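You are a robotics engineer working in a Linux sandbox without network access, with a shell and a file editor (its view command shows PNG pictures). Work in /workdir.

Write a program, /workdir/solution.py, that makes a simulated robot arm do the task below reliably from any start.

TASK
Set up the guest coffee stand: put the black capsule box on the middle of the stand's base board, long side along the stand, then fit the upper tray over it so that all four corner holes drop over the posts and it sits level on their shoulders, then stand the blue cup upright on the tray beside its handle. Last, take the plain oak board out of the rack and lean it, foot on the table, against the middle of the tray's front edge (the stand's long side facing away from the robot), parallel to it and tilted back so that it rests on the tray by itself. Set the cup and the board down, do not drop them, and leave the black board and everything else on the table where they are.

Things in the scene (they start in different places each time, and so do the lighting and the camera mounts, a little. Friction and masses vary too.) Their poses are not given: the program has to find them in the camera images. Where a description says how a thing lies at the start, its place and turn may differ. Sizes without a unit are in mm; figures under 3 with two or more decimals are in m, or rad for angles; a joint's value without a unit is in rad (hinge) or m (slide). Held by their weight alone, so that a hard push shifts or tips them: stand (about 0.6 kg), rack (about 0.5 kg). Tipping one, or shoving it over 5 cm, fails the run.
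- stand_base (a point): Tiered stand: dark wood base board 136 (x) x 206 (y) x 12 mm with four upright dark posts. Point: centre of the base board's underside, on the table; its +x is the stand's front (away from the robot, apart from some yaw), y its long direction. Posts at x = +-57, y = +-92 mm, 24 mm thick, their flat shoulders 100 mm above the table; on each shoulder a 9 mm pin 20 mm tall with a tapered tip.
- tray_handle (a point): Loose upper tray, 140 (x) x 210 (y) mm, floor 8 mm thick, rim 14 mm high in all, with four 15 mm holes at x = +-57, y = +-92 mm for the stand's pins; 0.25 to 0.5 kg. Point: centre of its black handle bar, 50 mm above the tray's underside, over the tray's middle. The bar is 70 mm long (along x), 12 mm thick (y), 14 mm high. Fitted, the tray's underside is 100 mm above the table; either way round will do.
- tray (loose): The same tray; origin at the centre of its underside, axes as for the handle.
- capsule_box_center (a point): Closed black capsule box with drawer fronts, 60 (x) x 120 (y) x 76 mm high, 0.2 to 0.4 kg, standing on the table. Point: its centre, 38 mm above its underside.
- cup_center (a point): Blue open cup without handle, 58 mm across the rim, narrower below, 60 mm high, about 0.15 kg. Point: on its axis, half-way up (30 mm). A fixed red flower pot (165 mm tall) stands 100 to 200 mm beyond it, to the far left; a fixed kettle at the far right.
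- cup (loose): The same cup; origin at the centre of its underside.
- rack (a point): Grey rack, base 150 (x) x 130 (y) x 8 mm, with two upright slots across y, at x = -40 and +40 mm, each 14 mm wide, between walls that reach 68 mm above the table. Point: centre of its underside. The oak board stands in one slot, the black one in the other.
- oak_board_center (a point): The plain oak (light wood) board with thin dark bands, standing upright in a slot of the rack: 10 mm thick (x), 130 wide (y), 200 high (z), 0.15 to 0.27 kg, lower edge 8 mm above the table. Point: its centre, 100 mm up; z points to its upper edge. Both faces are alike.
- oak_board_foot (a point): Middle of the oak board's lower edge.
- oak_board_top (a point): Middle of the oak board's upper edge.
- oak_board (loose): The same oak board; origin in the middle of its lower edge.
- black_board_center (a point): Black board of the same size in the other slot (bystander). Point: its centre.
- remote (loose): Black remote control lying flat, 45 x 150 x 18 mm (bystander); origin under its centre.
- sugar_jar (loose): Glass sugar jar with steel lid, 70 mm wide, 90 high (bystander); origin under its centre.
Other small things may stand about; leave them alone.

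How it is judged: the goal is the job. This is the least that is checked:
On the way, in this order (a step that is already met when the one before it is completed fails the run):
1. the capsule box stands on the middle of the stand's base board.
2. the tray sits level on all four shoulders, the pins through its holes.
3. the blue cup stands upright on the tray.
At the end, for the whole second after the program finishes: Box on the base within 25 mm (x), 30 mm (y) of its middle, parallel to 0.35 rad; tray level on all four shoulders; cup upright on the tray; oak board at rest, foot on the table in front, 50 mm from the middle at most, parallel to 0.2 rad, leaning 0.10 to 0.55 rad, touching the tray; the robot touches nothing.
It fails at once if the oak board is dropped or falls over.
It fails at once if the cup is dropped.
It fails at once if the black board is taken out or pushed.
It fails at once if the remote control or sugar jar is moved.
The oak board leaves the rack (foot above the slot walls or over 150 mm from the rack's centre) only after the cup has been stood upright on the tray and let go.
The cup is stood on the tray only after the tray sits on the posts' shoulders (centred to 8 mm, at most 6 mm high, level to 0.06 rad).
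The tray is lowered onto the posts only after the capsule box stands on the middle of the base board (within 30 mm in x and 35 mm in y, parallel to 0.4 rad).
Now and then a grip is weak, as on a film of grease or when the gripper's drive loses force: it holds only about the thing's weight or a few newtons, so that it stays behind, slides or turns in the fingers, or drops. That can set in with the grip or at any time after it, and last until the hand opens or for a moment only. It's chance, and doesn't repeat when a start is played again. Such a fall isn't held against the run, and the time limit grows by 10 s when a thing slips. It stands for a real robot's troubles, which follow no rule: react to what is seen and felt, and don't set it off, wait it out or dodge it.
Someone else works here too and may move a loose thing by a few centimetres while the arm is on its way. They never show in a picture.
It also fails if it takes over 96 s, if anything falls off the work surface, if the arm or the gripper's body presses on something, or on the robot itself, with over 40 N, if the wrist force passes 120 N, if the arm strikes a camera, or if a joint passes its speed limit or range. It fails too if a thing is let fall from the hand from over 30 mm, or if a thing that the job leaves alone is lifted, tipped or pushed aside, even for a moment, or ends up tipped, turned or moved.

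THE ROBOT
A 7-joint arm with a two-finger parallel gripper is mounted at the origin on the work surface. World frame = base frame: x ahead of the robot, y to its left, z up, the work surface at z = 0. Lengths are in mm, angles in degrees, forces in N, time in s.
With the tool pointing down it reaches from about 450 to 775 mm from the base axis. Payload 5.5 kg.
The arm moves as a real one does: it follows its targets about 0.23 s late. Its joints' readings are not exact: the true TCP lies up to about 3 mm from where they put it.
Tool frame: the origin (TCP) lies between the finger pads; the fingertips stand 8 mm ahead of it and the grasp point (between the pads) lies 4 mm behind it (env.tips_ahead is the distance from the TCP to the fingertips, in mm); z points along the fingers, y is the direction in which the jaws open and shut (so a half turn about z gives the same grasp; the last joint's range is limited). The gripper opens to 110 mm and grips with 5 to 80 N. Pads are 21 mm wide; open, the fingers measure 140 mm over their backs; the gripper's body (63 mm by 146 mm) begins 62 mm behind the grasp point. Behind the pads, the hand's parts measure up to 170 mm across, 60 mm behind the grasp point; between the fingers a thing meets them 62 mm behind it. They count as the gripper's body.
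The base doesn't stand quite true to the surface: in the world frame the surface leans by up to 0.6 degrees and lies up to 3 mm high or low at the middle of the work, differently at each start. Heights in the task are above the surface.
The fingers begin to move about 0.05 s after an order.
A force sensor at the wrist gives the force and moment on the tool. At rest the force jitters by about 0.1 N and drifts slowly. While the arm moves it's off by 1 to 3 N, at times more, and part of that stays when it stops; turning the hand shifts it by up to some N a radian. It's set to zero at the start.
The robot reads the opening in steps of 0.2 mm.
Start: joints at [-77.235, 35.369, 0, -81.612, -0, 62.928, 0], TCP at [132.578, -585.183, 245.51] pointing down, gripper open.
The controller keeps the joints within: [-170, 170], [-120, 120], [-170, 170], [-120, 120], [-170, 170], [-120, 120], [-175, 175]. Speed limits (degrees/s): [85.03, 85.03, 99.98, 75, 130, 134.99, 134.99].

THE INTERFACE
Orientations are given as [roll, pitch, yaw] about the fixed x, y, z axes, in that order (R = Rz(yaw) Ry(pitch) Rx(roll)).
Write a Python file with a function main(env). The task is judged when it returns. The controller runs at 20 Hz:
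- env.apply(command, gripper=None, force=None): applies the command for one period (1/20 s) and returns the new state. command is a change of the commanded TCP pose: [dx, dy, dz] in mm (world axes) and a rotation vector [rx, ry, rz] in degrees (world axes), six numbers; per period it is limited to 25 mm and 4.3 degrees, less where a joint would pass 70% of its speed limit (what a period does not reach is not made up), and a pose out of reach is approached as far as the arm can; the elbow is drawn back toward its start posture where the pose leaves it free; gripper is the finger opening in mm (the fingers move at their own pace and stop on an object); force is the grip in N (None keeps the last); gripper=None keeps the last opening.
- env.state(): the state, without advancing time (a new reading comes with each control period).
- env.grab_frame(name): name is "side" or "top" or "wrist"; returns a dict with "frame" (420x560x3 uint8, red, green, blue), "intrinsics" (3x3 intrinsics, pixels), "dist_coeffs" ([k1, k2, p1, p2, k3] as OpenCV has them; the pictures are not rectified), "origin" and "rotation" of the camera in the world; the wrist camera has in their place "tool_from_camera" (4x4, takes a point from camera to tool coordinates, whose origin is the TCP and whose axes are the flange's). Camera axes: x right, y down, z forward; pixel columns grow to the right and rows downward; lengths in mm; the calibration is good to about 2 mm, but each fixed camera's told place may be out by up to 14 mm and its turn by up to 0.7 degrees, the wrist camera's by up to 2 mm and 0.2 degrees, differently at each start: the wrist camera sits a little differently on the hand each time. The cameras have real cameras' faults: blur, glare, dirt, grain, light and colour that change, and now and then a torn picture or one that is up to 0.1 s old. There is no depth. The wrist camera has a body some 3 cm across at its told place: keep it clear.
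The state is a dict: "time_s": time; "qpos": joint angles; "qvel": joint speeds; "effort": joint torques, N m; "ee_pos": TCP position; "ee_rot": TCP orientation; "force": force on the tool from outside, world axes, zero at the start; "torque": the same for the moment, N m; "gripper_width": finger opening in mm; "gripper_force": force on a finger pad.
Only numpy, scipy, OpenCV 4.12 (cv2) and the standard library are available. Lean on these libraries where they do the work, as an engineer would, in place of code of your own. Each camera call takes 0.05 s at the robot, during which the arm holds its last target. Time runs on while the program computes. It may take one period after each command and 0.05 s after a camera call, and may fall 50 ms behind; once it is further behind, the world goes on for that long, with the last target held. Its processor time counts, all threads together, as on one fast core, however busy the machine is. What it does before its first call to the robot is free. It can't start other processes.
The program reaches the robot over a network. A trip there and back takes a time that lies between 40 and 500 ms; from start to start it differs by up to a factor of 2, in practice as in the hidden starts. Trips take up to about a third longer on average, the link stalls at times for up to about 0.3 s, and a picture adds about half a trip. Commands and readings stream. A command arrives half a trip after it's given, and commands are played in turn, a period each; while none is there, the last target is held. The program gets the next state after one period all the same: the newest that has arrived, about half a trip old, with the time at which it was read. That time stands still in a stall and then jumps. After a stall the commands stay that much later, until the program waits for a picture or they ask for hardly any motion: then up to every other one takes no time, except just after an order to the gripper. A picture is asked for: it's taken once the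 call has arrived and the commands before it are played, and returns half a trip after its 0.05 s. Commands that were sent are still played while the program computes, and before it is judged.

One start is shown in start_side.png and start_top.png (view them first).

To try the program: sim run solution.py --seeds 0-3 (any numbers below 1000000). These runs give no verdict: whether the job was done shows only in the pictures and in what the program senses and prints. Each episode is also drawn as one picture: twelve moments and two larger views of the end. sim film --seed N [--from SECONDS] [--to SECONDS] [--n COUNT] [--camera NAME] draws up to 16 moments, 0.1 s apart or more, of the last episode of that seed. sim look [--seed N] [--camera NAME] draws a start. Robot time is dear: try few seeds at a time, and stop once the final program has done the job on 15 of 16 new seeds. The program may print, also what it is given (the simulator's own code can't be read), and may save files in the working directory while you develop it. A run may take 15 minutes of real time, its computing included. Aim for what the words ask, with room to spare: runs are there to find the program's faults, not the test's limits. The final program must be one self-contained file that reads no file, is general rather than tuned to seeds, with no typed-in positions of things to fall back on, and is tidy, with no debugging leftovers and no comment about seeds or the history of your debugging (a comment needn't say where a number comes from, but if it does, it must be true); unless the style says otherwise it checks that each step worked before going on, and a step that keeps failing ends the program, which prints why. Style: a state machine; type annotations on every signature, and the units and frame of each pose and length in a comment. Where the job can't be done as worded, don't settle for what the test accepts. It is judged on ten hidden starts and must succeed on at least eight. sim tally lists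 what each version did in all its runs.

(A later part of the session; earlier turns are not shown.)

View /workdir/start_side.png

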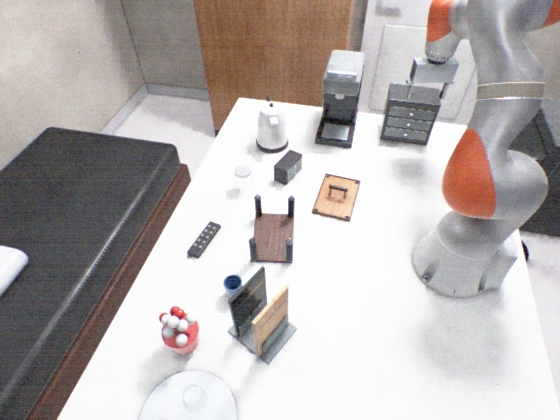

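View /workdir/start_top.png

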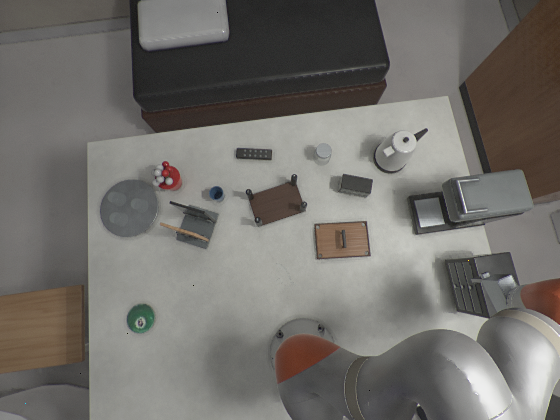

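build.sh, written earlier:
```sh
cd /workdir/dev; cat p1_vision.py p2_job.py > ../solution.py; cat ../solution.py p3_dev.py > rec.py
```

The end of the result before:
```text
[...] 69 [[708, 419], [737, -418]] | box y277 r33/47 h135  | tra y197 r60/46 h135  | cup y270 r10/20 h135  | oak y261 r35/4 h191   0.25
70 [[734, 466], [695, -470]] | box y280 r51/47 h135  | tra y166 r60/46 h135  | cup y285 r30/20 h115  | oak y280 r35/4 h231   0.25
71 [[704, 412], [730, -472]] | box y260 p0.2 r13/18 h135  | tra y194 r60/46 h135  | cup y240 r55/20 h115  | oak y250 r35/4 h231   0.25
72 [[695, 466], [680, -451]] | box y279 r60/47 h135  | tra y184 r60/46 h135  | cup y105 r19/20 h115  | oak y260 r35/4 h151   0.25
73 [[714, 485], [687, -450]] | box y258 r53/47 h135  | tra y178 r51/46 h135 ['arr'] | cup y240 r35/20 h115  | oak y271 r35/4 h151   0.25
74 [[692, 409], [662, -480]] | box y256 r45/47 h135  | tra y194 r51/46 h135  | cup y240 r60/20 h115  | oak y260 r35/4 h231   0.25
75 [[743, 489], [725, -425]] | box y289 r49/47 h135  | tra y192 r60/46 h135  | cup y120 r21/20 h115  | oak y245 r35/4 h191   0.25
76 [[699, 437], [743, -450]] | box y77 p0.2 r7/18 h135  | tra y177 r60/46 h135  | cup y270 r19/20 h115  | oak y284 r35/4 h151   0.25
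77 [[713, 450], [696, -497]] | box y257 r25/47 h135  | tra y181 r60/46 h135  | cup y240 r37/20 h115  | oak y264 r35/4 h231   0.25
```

```bash
cd /workdir && sh dev/build.sh; wc solution.py; sim run solution.py --seeds 300-303 2>&1 | tail -80
```

```bash
cd /workdir && sed -n 1,520p solution.py
```

```text
 1212  7797 63318 solution.py
seed 300: ran (56.93 s, 0.52 s of it while the program computed)
  peaks (forces smoothed over 0.04 s; joint_speed as a share of its limit): {'wrist_N': 33.72, 'joint_speed': 0.57}; upsets: ['capsule_box was moved 15 mm at 4.1 s']
  printed:
     13.4 s  box: touched down +0.1 mm from the expected height
     16.8 s  box: in place
     27.7 s  tray: touched down +2.1 mm from the expected height
     29.5 s  tray: in place
     39.2 s  cup: touched down -0.6 mm from the expected height
     40.9 s  cup: in place
     52.8 s  oak board: touched down -3.0 mm from the expected height
     55.6 s  oak board: in place
     55.6 s  the stand is set up
seed 301: ran (59.11 s, 1.27 s of it while the program computed)
  peaks (forces smoothed over 0.04 s; joint_speed as a share of its limit): {'wrist_N': 32.35, 'joint_speed': 0.58}; upsets: ['capsule_box was moved 23 mm at 5.2 s']
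  printed:
     15.0 s  box: touched down +2.0 mm from the expected height
     18.5 s  box: in place
     29.4 s  tray: touched down +3.3 mm from the expected height
     31.3 s  tray: in place
     41.8 s  cup: touched down +2.0 mm from the expected height
     43.7 s  cup: in place
     55.2 s  oak board: touched down -1.9 mm from the expected height
     57.7 s  oak board: in place
     57.7 s  the stand is set up
seed 302: ran (61.79 s, 0.75 s of it while the program computed)
  peaks (forces smoothed over 0.04 s; joint_speed as a share of its limit): {'wrist_N': 31.7, 'joint_speed': 0.57}; upsets: ['capsule_box was moved 35 mm at 4.6 s']
  printed:
     14.5 s  box: touched down +0.4 mm from the expected height
     17.8 s  box: in place
     29.2 s  tray: touched down +3.1 mm from the expected height
     31.2 s  tray: in place
     42.4 s  cup: touched down -1.4 mm from the expected height
     44.1 s  cup: in place
     57.3 s  oak board: touched down -1.3 mm from the expected height
     60.4 s  oak board: in place
     60.4 s  the stand is set up
seed 303: ran (60.28 s, 0.67 s of it while the program computed)
  peaks (forces smoothed over 0.04 s; joint_speed as a share of its limit): {'wrist_N': 29.64, 'joint_speed': 0.59}
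  printed:
     14.1 s  box: touched down -1.1 mm from the expected height
     17.4 s  box: in place
     29.0 s  tray: touched down +3.0 mm from the expected height
     30.7 s  tray: in place
     43.2 s  cup: touched down +0.4 mm from the expected height
     45.0 s  cup: in place
     56.4 s  oak board: touched down -2.3 mm from the expected height
     58.9 s  oak board: in place
     58.9 s  the stand is set up
seed 300 drawn, picture: /workdir/pics/film_85_300.png
seed 301 drawn, picture: /workdir/pics/film_85_301.png
seed 302 drawn, picture: /workdir/pics/film_85_302.png
seed 303 drawn, picture: /workdir/pics/film_85_303.png
4 run
```

```text
"""Set up the guest coffee stand: capsule box, upper tray, blue cup, leaning oak board.

Units, for every number in this file: mm, s, N and rad, unless a name or comment says otherwise.
A pose is a 4x4 matrix that takes points from a thing's own frame to the world (the robot's base
frame), unless its comment names another frame. A thing's own frame has its origin in the middle
of its underside, z up, and x and y as in the task text.

Things are found by fitting edge models to pictures: roughly with the fixed cameras, exactly with
the wrist camera. The job is a state machine (class Job) in which every state checks its result.
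"""
from __future__ import annotations

from dataclasses import dataclass
from enum import Enum, auto
from typing import Any, Callable, Sequence

import cv2
import numpy as np
from scipy.spatial.transform import Rotation

Array = np.ndarray
UP = np.array([0.0, 0.0, 1.0])

# ---------------------------------------------------------------------------------------- geometry


def pose(position: Sequence[float] = (0, 0, 0), rotvec: Sequence[float] = (0, 0, 0)) -> Array:
    """Pose from a position (mm) and a rotation vector (rad), both in the parent frame."""
    matrix = np.eye(4)
    matrix[:3, :3] = cv2.Rodrigues(np.array(rotvec, float))[0]
    matrix[:3, 3] = position
    return matrix


def pose_from_rpy(position: Array, rpy_deg: Array) -> Array:
    """Pose from a position (mm) and the interface's roll, pitch and yaw (degrees)."""
    return pose(position, Rotation.from_euler("xyz", rpy_deg, degrees=True).as_rotvec())


def upright(position: Sequence[float], yaw: float) -> Array:
    """Level pose at a position (mm, parent frame), turned by yaw (rad) about z."""
    return pose(position, (0, 0, yaw))


def shifted(frame: Array, offset: Sequence[float]) -> Array:
    """The pose moved by an offset (mm, axes of the parent frame)."""
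    return pose(offset) @ frame


def at_height(frame: Array, height: float) -> Array:
    """The world pose moved straight up or down to a height (mm)."""
    return shifted(frame, (height - frame[2, 3]) * UP)


def inverse(frame: Array) -> Array:
    return np.linalg.inv(frame)


def transform(frame: Array, points: Array) -> Array:
    """Points (mm) of the pose's own frame, given in its parent frame."""
    return points @ frame[:3, :3].T + frame[:3, 3]


def yaw_of(frame: Array) -> float:
    return float(np.arctan2(frame[1, 0], frame[0, 0]))


def tilt_of(frame: Array) -> float:
    """Angle (rad) between the pose's z axis and its parent's."""
    return float(np.arccos(np.clip(frame[2, 2], -1, 1)))


def wrap(angle: float, period: float = 2 * np.pi) -> float:
    return (angle + period / 2) % period - period / 2


def turn_between(start: Array, end: Array) -> Array:
    """Rotation vector (rad, parent axes) that takes the one orientation to the other."""
    return Rotation.from_matrix(end[:3, :3] @ start[:3, :3].T).as_rotvec()


def distance(first: Array, second: Array) -> float:
    """Distance (mm) between the origins of two poses."""
    return float(np.linalg.norm(first[:3, 3] - second[:3, 3]))


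def apart(first: Array, second: Array) -> float:
    """Distance (mm) between two world poses as seen from above."""
    return float(np.linalg.norm(first[:2, 3] - second[:2, 3]))


# ------------------------------------------------------------------------------------ shape models

# Picture channels; a part is brighter than its surroundings in the channel that it names.
DARK, NOT_RED, WARM, BLUE, RED, ORANGE = range(6)
UNSEEN = -1  # for parts that only hide others


@dataclass
class Shape:
    """Convex solids and samples of their edges; everything in mm in the thing's own frame."""
    solids: list[Array]  # per solid, its faces as rows [outward normal, offset]
    points: Array        # places of the edge samples
    tangents: Array
    normals: Array       # normals of the two faces that meet at each sample
    channels: Array

    def __add__(self, other: Shape) -> Shape:
        return Shape(self.solids + other.solids,
                     *(np.concatenate([getattr(self, name), getattr(other, name)])
                       for name in ("points", "tangents", "normals", "channels")))

    def where(self, keep: Array) -> Shape:
        """The same solids with only some of the edge samples."""
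        return Shape(self.solids, self.points[keep], self.tangents[keep], self.normals[keep], self.channels[keep])

    def placed(self, frame: Array) -> Shape:
        """The same shape, given in the parent frame of the pose."""
        back, turn = inverse(frame), frame[:3, :3].T
        return Shape([faces @ back for faces in self.solids], transform(frame, self.points),
                     self.tangents @ turn, self.normals @ turn, self.channels)


def sample_edges(edges: list[tuple[Array, ...]], solids: list[Array], channel: int) -> Shape:
    """Shape from edges (start, end, normal, normal), sampled about every 6 mm."""
    points, tangents, normals = [], [], []
    for start, end, first, second in edges:
        length = np.linalg.norm(end - start)
        count = max(1, round(length / 6))
        points += [start + (end - start) * (i + 0.5) / count for i in range(count)]
        tangents += [(end - start) / length] * count
        normals += [(first, second)] * count
    return Shape(solids, np.array(points), np.array(tangents), np.array(normals),
                 np.full(len(points), channel))


def prism(low: Array, high: Array, channel: int) -> Shape:
    """Convex solid between two level, anticlockwise rings of corners (mm)."""
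    sides = np.cross(np.roll(low, -1, 0) - low, high - low)
    sides /= np.linalg.norm(sides, axis=1, keepdims=True)
    faces = np.vstack([np.c_[sides, -np.sum(sides * low, 1)],
                       [0, 0, -1, low[0, 2]], [0, 0, 1, -high[0, 2]]])
    edges = []
    for i in range(len(low)):
        edges += [(low[i - 1], low[i], sides[i - 1], -UP), (high[i - 1], high[i], sides[i - 1], UP),
                  (low[i], high[i], sides[i - 1], sides[i])]
    return sample_edges(edges, [faces], channel)


def rectangle(x: float, y: float, z: float, size_x: float, size_y: float) -> Array:
    corners = np.array([[-1, -1, 0], [1, -1, 0], [1, 1, 0], [-1, 1, 0]]) / 2
    return corners * (size_x, size_y, 0) + (x, y, z)


def circle(x: float, y: float, z: float, radius: float, count: int = 16) -> Array:
    angles = np.arange(count) * 2 * np.pi / count
    return np.c_[np.cos(angles), np.sin(angles), np.zeros(count)] * radius + (x, y, z)


def block(size_x: float, size_y: float, low: float, high: float, channel: int,
          x: float = 0, y: float = 0) -> Shape:
    return prism(rectangle(x, y, low, size_x, size_y), rectangle(x, y, high, size_x, size_y), channel)


def cylinder(radius: float, low: float, high: float, channel: int,
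             x: float = 0, y: float = 0) -> Shape:
    return prism(circle(x, y, low, radius), circle(x, y, high, radius), channel)


def marking(ring: Array, channel: int) -> Shape:
    """Outline of a level patch, from its anticlockwise ring of corners (mm)."""
    edges = []
    for i in range(len(ring)):
        outward = np.cross(ring[i] - ring[i - 1], UP)
        outward *= 0.01 / np.linalg.norm(outward)
        edges.append((ring[i - 1], ring[i], outward + UP, outward - UP))
    return sample_edges(edges, [], channel)


def topped_block(size_x: float, size_y: float, height: float, channel: int) -> Shape:
    """A block (mm) of which only the top face's outline is looked for."""
    return block(size_x, size_y, 0, height, UNSEEN) + marking(rectangle(0, 0, height, size_x, size_y), channel)


def joined(parts: Sequence[Shape]) -> Shape:
    return sum(parts[1:], parts[0])


# Sizes in mm, in each thing's own frame. The _ROUGH shapes are for the fixed cameras.
POSTS = [(x, y) for x in (-57, 57) for y in (-92, 92)]
BASE_TOP, SHOULDER, PIN_TOP = 12.0, 100.0, 120.0
TRAY_FLOOR, TRAY_RIM, TRAY_FRONT, HANDLE = 8.0, 14.0, 70.0, 50.0
BOX_HEIGHT, CUP_HEIGHT, BOARD_HEIGHT, BOARD_THICKNESS = 76.0, 60.0, 200.0, 10.0
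SLOT_X, RACK_FLOOR, RACK_WALL = 40.0, 8.0, 68.0

STAND = joined([block(136, 206, 0, BASE_TOP, DARK)]
               + [cylinder(12.1, BASE_TOP, SHOULDER, DARK, x, y) for x, y in POSTS]
               + [cylinder(4.5, SHOULDER, PIN_TOP - 3, UNSEEN, x, y) for x, y in POSTS])
TRAY_ROUGH = joined([block(140, 210, 0, TRAY_RIM, DARK),
                     block(70, 12, HANDLE - 7, HANDLE + 7, NOT_RED)])
TRAY_BODY = joined([block(140, 210, 0, TRAY_FLOOR, UNSEEN), block(70, 12, HANDLE - 7, HANDLE + 7, UNSEEN),
                    marking(rectangle(0, 0, HANDLE + 6, 70, 12), NOT_RED)])
TRAY_EDGE = marking(rectangle(0, 0, TRAY_RIM, 140, 210), DARK)
TRAY_ON_STAND = TRAY_BODY + TRAY_EDGE
TRAY = TRAY_ON_STAND + marking(rectangle(0, 0, TRAY_RIM, 140, 210), WARM)  # hue tells it from its shadow
TRAY_HELD = TRAY_BODY + TRAY_EDGE.where(np.abs(TRAY_EDGE.points[:, 1]) > 66)  # the base is behind its middle
BOX_ROUGH = block(60, 120, 0, BOX_HEIGHT, DARK)
BOX_ON_STAND = block(60, 120, 0, BOX_HEIGHT, BLUE)  # only its hue tells it from the brown base
OAK_ROUGH = block(BOARD_THICKNESS, 130, 0, BOARD_HEIGHT, WARM)
# From close by, upright sides mirror the table, so only top faces count.
BOX = topped_block(60, 120, BOX_HEIGHT, NOT_RED)
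OAK = topped_block(BOARD_THICKNESS, 130, BOARD_HEIGHT, ORANGE)
CUP_BODY = prism(circle(0, 0, 0, 22), circle(0, 0, CUP_HEIGHT - 1, 28), UNSEEN)
CUP = CUP_BODY + marking(circle(0, 0, CUP_HEIGHT, 26.8, 32), NOT_RED)  # inner edge of the rim
CUP_ROUGH = CUP + marking(circle(0, 0, CUP_HEIGHT, 26.8, 32), BLUE)
CUP_ON_TRAY = CUP_BODY + marking(circle(0, 0, CUP_HEIGHT, 29, 32), BLUE)
REMOTE = block(45, 150, 0, 18, DARK)
POT = prism(circle(0, 0, 0, 37), circle(0, 0, 85, 49), RED)
KETTLE = joined([cylinder(71, 0, 18, DARK), prism(circle(0, 0, 18, 67), circle(0, 0, 180, 46), UNSEEN)])
POT_SPACE = cylinder(58, 0, 166, UNSEEN)     # with its flowers
KETTLE_SPACE = cylinder(78, 0, 200, UNSEEN)  # with its spout


def rack_shape(oak_side: float) -> Shape:
    """The rack with the black board only; the oak board's slot is at x = oak_side * SLOT_X."""
    walls = [block(5, 110, RACK_FLOOR, RACK_WALL, UNSEEN, x=slot + wall)
             for slot in (-SLOT_X, SLOT_X) for wall in (-9.5, 9.5)]
    black = block(BOARD_THICKNESS, 130, RACK_FLOOR, RACK_FLOOR + BOARD_HEIGHT, NOT_RED,
                  x=-oak_side * SLOT_X)
    return joined([block(150, 130, 0, RACK_FLOOR, DARK), black] + walls)


def oak_slot(oak_side: float) -> Array:
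    """Pose of the oak board in the rack's frame."""
    return pose((oak_side * SLOT_X, 0, RACK_FLOOR))


def fingers_shape(opening: float) -> Shape:
    """The fingers in the tool frame, a little generous, at an opening (mm)."""
    return joined([prism(rectangle(0, side * (opening / 2 + 11), -66, 32, 26),
                         rectangle(0, side * (opening / 2 + 7), 9, 24, 17), UNSEEN) for side in (-1, 1)])


# In the tool frame: what the wrist camera sees of the gripper's body, and the room taken up by
# that body, the camera, the flange and the wrist.
BODY_IN_VIEW = block(66, 170, -150, -74, UNSEEN)
HAND_SPACE = joined([block(64, 170, -150, -64, UNSEEN), block(60, 40, -150, -110, UNSEEN, -62, -16),
                     cylinder(52, -205, -150, UNSEEN), cylinder(80, -260, -205, UNSEEN)])


def gap(solids: list[Array], points: Array) -> float:
    """Lower bound (mm) on the distance from points to solids; negative if they overlap."""
    faces = np.vstack(solids)
    starts = np.cumsum([0] + [len(solid) for solid in solids[:-1]])
    return float(np.maximum.reduceat(faces[:, :3] @ points.T + faces[:, 3:], starts).min())


def clearance(moving: Shape, frame: Array, obstacles: Sequence[Shape]) -> float:
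    """Room (mm, at most 60) between a shape at a world pose and shapes given in the world frame."""
    placed, room = moving.placed(frame), 60.0
    low, high = placed.points.min(0) - room, placed.points.max(0) + room
    for obstacle in obstacles:
        if np.all(obstacle.points.max(0) > low) and np.all(obstacle.points.min(0) < high):
            room = min(room, gap(obstacle.solids, placed.points[::3]), gap(placed.solids, obstacle.points[::3]))
    return room


# ------------------------------------------------------------------------------------------ vision


FARTHEST = 930.0  # mm from the base axis: how far out things are looked for
# How far a pose may be off before a fit: along x, y, z (mm) and about x, y, z (rad) of the thing.
FLAT = (20, 20, 0.1, 1e-3, 1e-3, 0.2)
STANDING = (20, 20, 3, 0.006, 0.006, 0.2)
UPRIGHT = (20, 20, 1.5, 1e-3, 1e-3, 0.05)
ROUND = (20, 20, 1, 1e-3, 1e-3, 1e-3)
ASKEW = (10, 10, 10, 0.05, 0.05, 0.1)
HELD = (8, 3, 8, 0.002, 0.008, 0.01)
LEANING = (2, 10, 2, 0.003, 0.05, 0.08)


def hidden(solids: list[Array], eye: Array, points: Array) -> Array:
    """Which points lie behind a solid as seen from the eye (all in one frame, mm)."""
    if not solids or not len(points):
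        return np.zeros(len(points), bool)
    faces = np.vstack(solids)
    starts = np.cumsum([0] + [len(solid) for solid in solids[:-1]])
    at_eye = faces[:, :3] @ eye + faces[:, 3] + 0.3  # shrunk, so that no solid hides its own edges
    rate = (points - eye) @ faces[:, :3].T
    crossing = -at_eye / np.where(np.abs(rate) < 1e-9, 1e-9, rate)
    enter = np.maximum.reduceat(np.where(rate <= -1e-9, crossing, 0), starts, axis=1)
    leave = np.minimum.reduceat(np.where(rate > -1e-9, crossing, 1), starts, axis=1)
    return np.any(enter < np.minimum(leave, 1), axis=1)


@dataclass
class Fit:
    pose: Array     # world pose of the thing
    quality: float  # share of its visible outline that lies on matching edges
    count: int      # number of visible edge samples


@dataclass
class Cue:
    """What a thing looks like from afar: a patch that is bright in some channels."""
    channels: tuple[int, ...]
    height: float  # mm above the table
    size: float    # mm across
    sideways: float = 560.0  # mm: it is looked for up to this far to the robot's left and right,
    nearest: float = 350.0   # mm: and no nearer than this to the base axis
    reach: float = 60.0      # mm: how far its origin may be from the middle of the patch


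class View:
    """One picture, undistorted and split into channels, with its camera's world pose."""

    def __init__(self, picture: dict[str, Any], camera: Array, blind: Sequence[Array] = ()) -> None:
        self.matrix = np.asarray(picture["intrinsics"], float)
        self.camera = camera
        self.blind = list(blind)  # solids (world frame) that block the view
        self.projection = self.matrix @ inverse(camera)[:3]
        frame = picture["frame"]
        if np.any(picture["dist_coeffs"]):
            frame = cv2.undistort(frame, self.matrix, np.asarray(picture["dist_coeffs"], float))
        self.height, self.width = frame.shape[:2]
        # The table is the brightest large thing in view, so it sets the gain and the white.
        pixels = frame[::6, ::6].reshape(-1, 3).astype(np.float32)
        brightness = pixels.sum(1)
        white = np.median(pixels[brightness >= np.percentile(brightness, 65)], axis=0)
        colour = cv2.GaussianBlur(frame, (0, 0), 0.8).astype(np.float32)
        red, green, blue = (plane / max(level, 1) for plane, level in zip(cv2.split(colour), white))
        warmth = cv2.GaussianBlur((red - blue) / (red + blue + 0.15), (0, 0), 0.8)
        redness = (red - 2 * green + blue) / (red + blue + 0.15)
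        self.channels = [-(green + blue) / 2, -red, warmth, -warmth, redness, red - blue]
        self.slope_maps: dict[int, Array] = {}

    def project(self, points: Array) -> Array:
        """Pixel (column, row) of world points (mm)."""
        scaled = points @ self.projection[:, :3].T + self.projection[:, 3]
        return scaled[..., :2] / np.maximum(scaled[..., 2:], 1.0)

    def pixels_per_mm(self, point: Array) -> float:
        return float(self.matrix[0, 0] / np.linalg.norm(point - self.camera[:3, 3]))

    def outline(self, shape: Shape, frame: Array) -> tuple[Array, Array, Array]:
        """Visible outline of a shape at a world pose: world points, outward pixel normals, channels."""
        eye = transform(inverse(frame), self.camera[:3, 3])
        facing = np.einsum("nkd,nd->nk", shape.normals, eye - shape.points) > 0
        keep = np.flatnonzero((facing[:, 0] != facing[:, 1]) & (shape.channels != UNSEEN))
        keep = keep[~hidden(shape.solids, eye, shape.points[keep])]
        points = transform(frame, shape.points[keep])
        pixels = self.project(points)
        inside = np.all((pixels > 5) & (pixels < (self.width - 6, self.height - 6)), axis=1)
        inside &= ~hidden(self.blind, self.camera[:3, 3], points)
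        keep, points, pixels = keep[inside], points[inside], pixels[inside]
        along = self.project(points + shape.tangents[keep] @ frame[:3, :3].T) - pixels
        outward = self.project(points + shape.normals[keep].sum(1) @ frame[:3, :3].T) - pixels
        normals = along[:, ::-1] * (1, -1) / (np.linalg.norm(along, axis=1, keepdims=True) + 1e-9)
        normals *= np.sign(np.sum(normals * outward, 1, keepdims=True))
        return points, normals, shape.channels[keep]

    def slopes(self, shrink: int) -> Array:
        """Softly normalised gradients [channel, row, column, 2] of the picture shrunk by a factor."""
        if shrink not in self.slope_maps:
            maps = []
            for channel in self.channels:
                small = cv2.resize(channel, None, fx=1 / shrink, fy=1 / shrink,
                                   interpolation=cv2.INTER_AREA)
                dx, dy = (cv2.Sobel(small, cv2.CV_32F, *order, scale=1 / 8) for order in ((1, 0), (0, 1)))
                size = cv2.magnitude(dx, dy) + 0.04
                maps.append(cv2.GaussianBlur(cv2.merge([dx / size, dy / size]), (0, 0), 0.7))
            self.slope_maps[shrink] = np.stack(maps)
        return self.slope_maps[shrink]

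    def search(self, shape: Shape, guess: Array, reach: float, yaw_reach: float) -> list[Array]:
        """The best few distinct poses on a level grid within reach (mm) and yaw_reach (rad) of a guess."""
        scale = self.pixels_per_mm(transform(guess, shape.points.mean(0)))
        shrink = int(np.clip(round(3 * scale), 1, 6))
        slopes = self.slopes(shrink)
        rows, columns = slopes.shape[1:3]
        steps = np.linspace(-reach, reach, 2 * int(np.ceil(reach * scale / shrink / 1.6)) + 1)
        offsets = np.stack(np.meshgrid(steps, steps, [0.0]), -1).reshape(-1, 3)
        scores, poses = np.full(len(offsets), -np.inf), np.tile(guess, (len(offsets), 1, 1))
        for yaw in np.linspace(-yaw_reach, yaw_reach, 2 * int(np.ceil(yaw_reach / 0.13)) + 1):
            turned = upright(guess[:3, 3], yaw) @ shifted(guess, -guess[:3, 3])
            points, normals, channels = self.outline(shape, turned)
            if len(points) < 8:
                continue
            some = np.linspace(0, len(points) - 1, min(len(points), 70)).astype(int)
            pixels = (self.project(points[some] + offsets[:, None]) + 0.5) / shrink
            column = np.clip(pixels[..., 0], 0, columns - 1).astype(int)
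            row = np.clip(pixels[..., 1], 0, rows - 1).astype(int)
            found = slopes.reshape(-1, 2).take((channels[some] * rows + row) * columns + column, 0)
            score = -found.reshape(len(offsets), -1) @ normals[some].ravel() / len(some)
            poses[score > scores] = turned
            scores = np.maximum(scores, score)
        grid = scores.reshape(len(steps), -1)
        peaks = np.flatnonzero(grid == cv2.dilate(grid, np.ones((3, 3), np.uint8)))
        return [shifted(poses[i], offsets[i]) for i in peaks[np.argsort(-scores[peaks])[:3]]]

    def edges(self, pixels: Array, normals: Array, channels: Array, reach: float) -> tuple[Array, Array]:
        """Offset (pixels, along the normal) and strength of the best edge near each sample."""
        steps = np.arange(-reach - 1, reach + 1.01, 0.5)
        places = (pixels[:, None] + normals[:, None] * steps[:, None]).astype(np.float32)
        along = (normals[:, None, ::-1] * (1, -1)).astype(np.float32)
        profiles = np.zeros(places.shape[:2])
        for channel in np.unique(channels):
            mine = channels == channel
            gain = 2 if channel in (WARM, BLUE, ORANGE) else 1  # hue edges are softer
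            for side in (-2, 0, 2):
                profiles[mine] += cv2.remap(self.channels[channel], places[mine] + side * along[mine], None,
                                            cv2.INTER_LINEAR, borderMode=cv2.BORDER_REPLICATE) * gain / 3
        fall, steps = profiles[:, :-2] - profiles[:, 2:], steps[1:-1]
        peaks = (fall[:, 1:-1] >= fall[:, :-2]) & (fall[:, 1:-1] > fall[:, 2:])
        merit = np.where(peaks, fall[:, 1:-1], 0) * np.exp(-0.5 * (steps[1:-1] / reach) ** 2)
        rows, index = np.arange(len(fall)), merit.argmax(1) + 1
        before, peak, after = (fall[rows, index + k] for k in (-1, 0, 1))
        between = np.clip(0.5 * (after - before) / (2 * peak - before - after + 1e-9), -1, 1)
        return steps[index] + 0.5 * between, np.where(merit.max(1) > 0, peak, 0)

    def refine(self, shape: Shape, start: Array, spread: Sequence[float]) -> Fit:
        """Robust edge fit near a world pose.

        spread: how far the pose may be off, along (mm) and about (rad) the thing's own axes.
        """
        frame, moved = start.copy(), np.zeros(6)
        axes = np.kron(np.eye(2), start[:3, :3])
        stiffness = axes @ np.diag(1 / np.square(spread)) @ axes.T
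        scale = self.pixels_per_mm(transform(start, shape.points.mean(0)))
        for reach in np.clip(np.round(np.array([6, 3.5, 2, 2]) * scale), 3, 14):  # pixels
            points, normals, channels = self.outline(shape, frame)
            if len(points) < 8:
                return Fit(start, 0.0, len(points))
            pixels = self.project(points)
            offsets, strengths = self.edges(pixels, normals, channels, reach)
            pull = np.stack([np.sum((self.project(points + axis) - pixels) * normals, 1)
                             for axis in np.eye(3)], 1)
            jacobian = np.c_[pull, np.cross(points - frame[:3, 3], pull)]
            trust = strengths ** 2 / (strengths ** 2 + 0.02 ** 2)
            step = np.zeros(6)
            for tolerance in (reach, reach / 2, reach / 3.5, reach / 3.5):
                weights = 0.4 * trust / (1 + ((offsets - jacobian @ step) / tolerance) ** 2) ** 2
                step = np.linalg.solve(jacobian.T @ (jacobian * weights[:, None]) + stiffness,
                                       jacobian.T @ (weights * offsets) - stiffness @ moved)
            moved += step
            frame = pose(frame[:3, 3] + step[:3], step[3:]) @ shifted(frame, -frame[:3, 3])
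        agreement = np.exp(-0.5 * ((offsets - jacobian @ step) / (0.8 + 0.9 * scale)) ** 2)
        return Fit(frame, float(np.mean(trust * agreement)), len(points))

    def find(self, shape: Shape, guess: Array, reach: float, yaw_reach: float,
             spread: Sequence[float]) -> Fit:
        """Search around a guessed world pose and refine; the runners-up count if the fit is poor."""
        best = Fit(guess, 0.0, 0)
        for start in self.search(shape, guess, reach, yaw_reach):
            fit = self.refine(shape, start, spread)
            if fit.quality > best.quality + 0.03:
                best = fit
            if best.quality > 0.75:
                break
        return best

    def covered(self, shape: Shape) -> Array:
        """Mask of the pixels taken up by a shape given in the world frame."""
        mask = np.zeros((self.height, self.width), np.uint8)
        cv2.fillConvexPoly(mask, cv2.convexHull(self.project(shape.points).astype(np.int32)), 1)
        return mask > 0

    def spots(self, cue: Cue, taken: Array, count: int) -> list[Array]:
        """World places (mm, on the table) where the cue is strongest, outside a pixel mask."""
        cell = 6.0  # mm
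        image = sum(self.channels[channel] for channel in cue.channels)
        x, y = np.meshgrid(np.arange(150, 1000, cell), np.arange(-750, 750, cell))
        pixels = self.project(np.stack([x, y, np.full_like(x, cue.height)], -1)).astype(np.float32)
        flat, used = (cv2.remap(layer, pixels, None, cv2.INTER_LINEAR, borderMode=cv2.BORDER_REPLICATE)
                      for layer in (image, taken.astype(np.float32)))
        flat[used > 0] = np.median(flat)
        width = int(cue.size / cell) | 1
        response = cv2.blur(flat, (width, width)) - cv2.blur(flat, (2 * width + 7,) * 2)
        peaks = response == cv2.dilate(response, np.ones((width, width), np.uint8))
        radius = np.hypot(x, y)
        peaks &= (radius > cue.nearest) & (radius < FARTHEST) & (np.abs(y) < 1.8 * x) & (used == 0)
        order = np.argsort(-response[peaks])[:count]
        return [np.array([x[peaks][i], y[peaks][i], 0.0]) for i in order]


class Survey:
    """Finds things roughly, one after the other, in the pictures of the two fixed cameras."""

    def __init__(self, top: View, side: View) -> None:
        self.views = top, side
        self.taken = [np.zeros((view.height, view.width), bool) for view in self.views]

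    def discover(self, shapes: Sequence[Shape], cue: Cue, yaw_reach: float) -> tuple[int, Fit]:
        """Index and fit of the shape that both cameras see best where nothing was found before."""
        best_index, best_quality, best_fits = 0, 0.0, [Fit(np.eye(4), 0.0, 0)]
        spots = [view.spots(cue, taken, 6) for view, taken in zip(self.views, self.taken)]
        for rank in range(6):
            for lead in (0, 1):
                for index, shape in enumerate(shapes):
                    if rank >= len(spots[lead]) or best_quality > (0.66 if index == 0 else 0.8):
                        break
                    fits = self.fit_both(shape, spots[lead][rank], cue.reach, yaw_reach, lead, best_quality)
                    quality = sum(fit.quality for fit in fits) / 2
                    if quality > best_quality and abs(fits[0].pose[1, 3]) < cue.sideways:
                        best_index, best_quality, best_fits = index, quality, fits
        if best_quality > 0:
            for view, taken, fit in zip(self.views, self.taken, best_fits):
                taken |= view.covered(shapes[best_index].placed(fit.pose))
        return best_index, Fit(best_fits[0].pose, best_quality, best_fits[0].count)

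    def fit_both(self, shape: Shape, spot: Array, reach: float, yaw_reach: float, lead: int,
                 to_beat: float) -> list[Fit]:
        """Fits in both pictures, led by one, near a world place (mm); none if the first is hopeless."""
        spread, view = FLAT if yaw_reach else ROUND, self.views[lead]
        first = view.find(shape, pose(spot), reach, yaw_reach, spread)
        overlap = self.taken[lead][view.covered(shape.placed(first.pose))]
        if first.quality < to_beat - 0.05 or overlap.sum() >= 0.5 * overlap.size:
            return []
        second = self.views[1 - lead].find(shape, first.pose, 36, 0, spread)
        return [second, first] if lead else [first, second]
```

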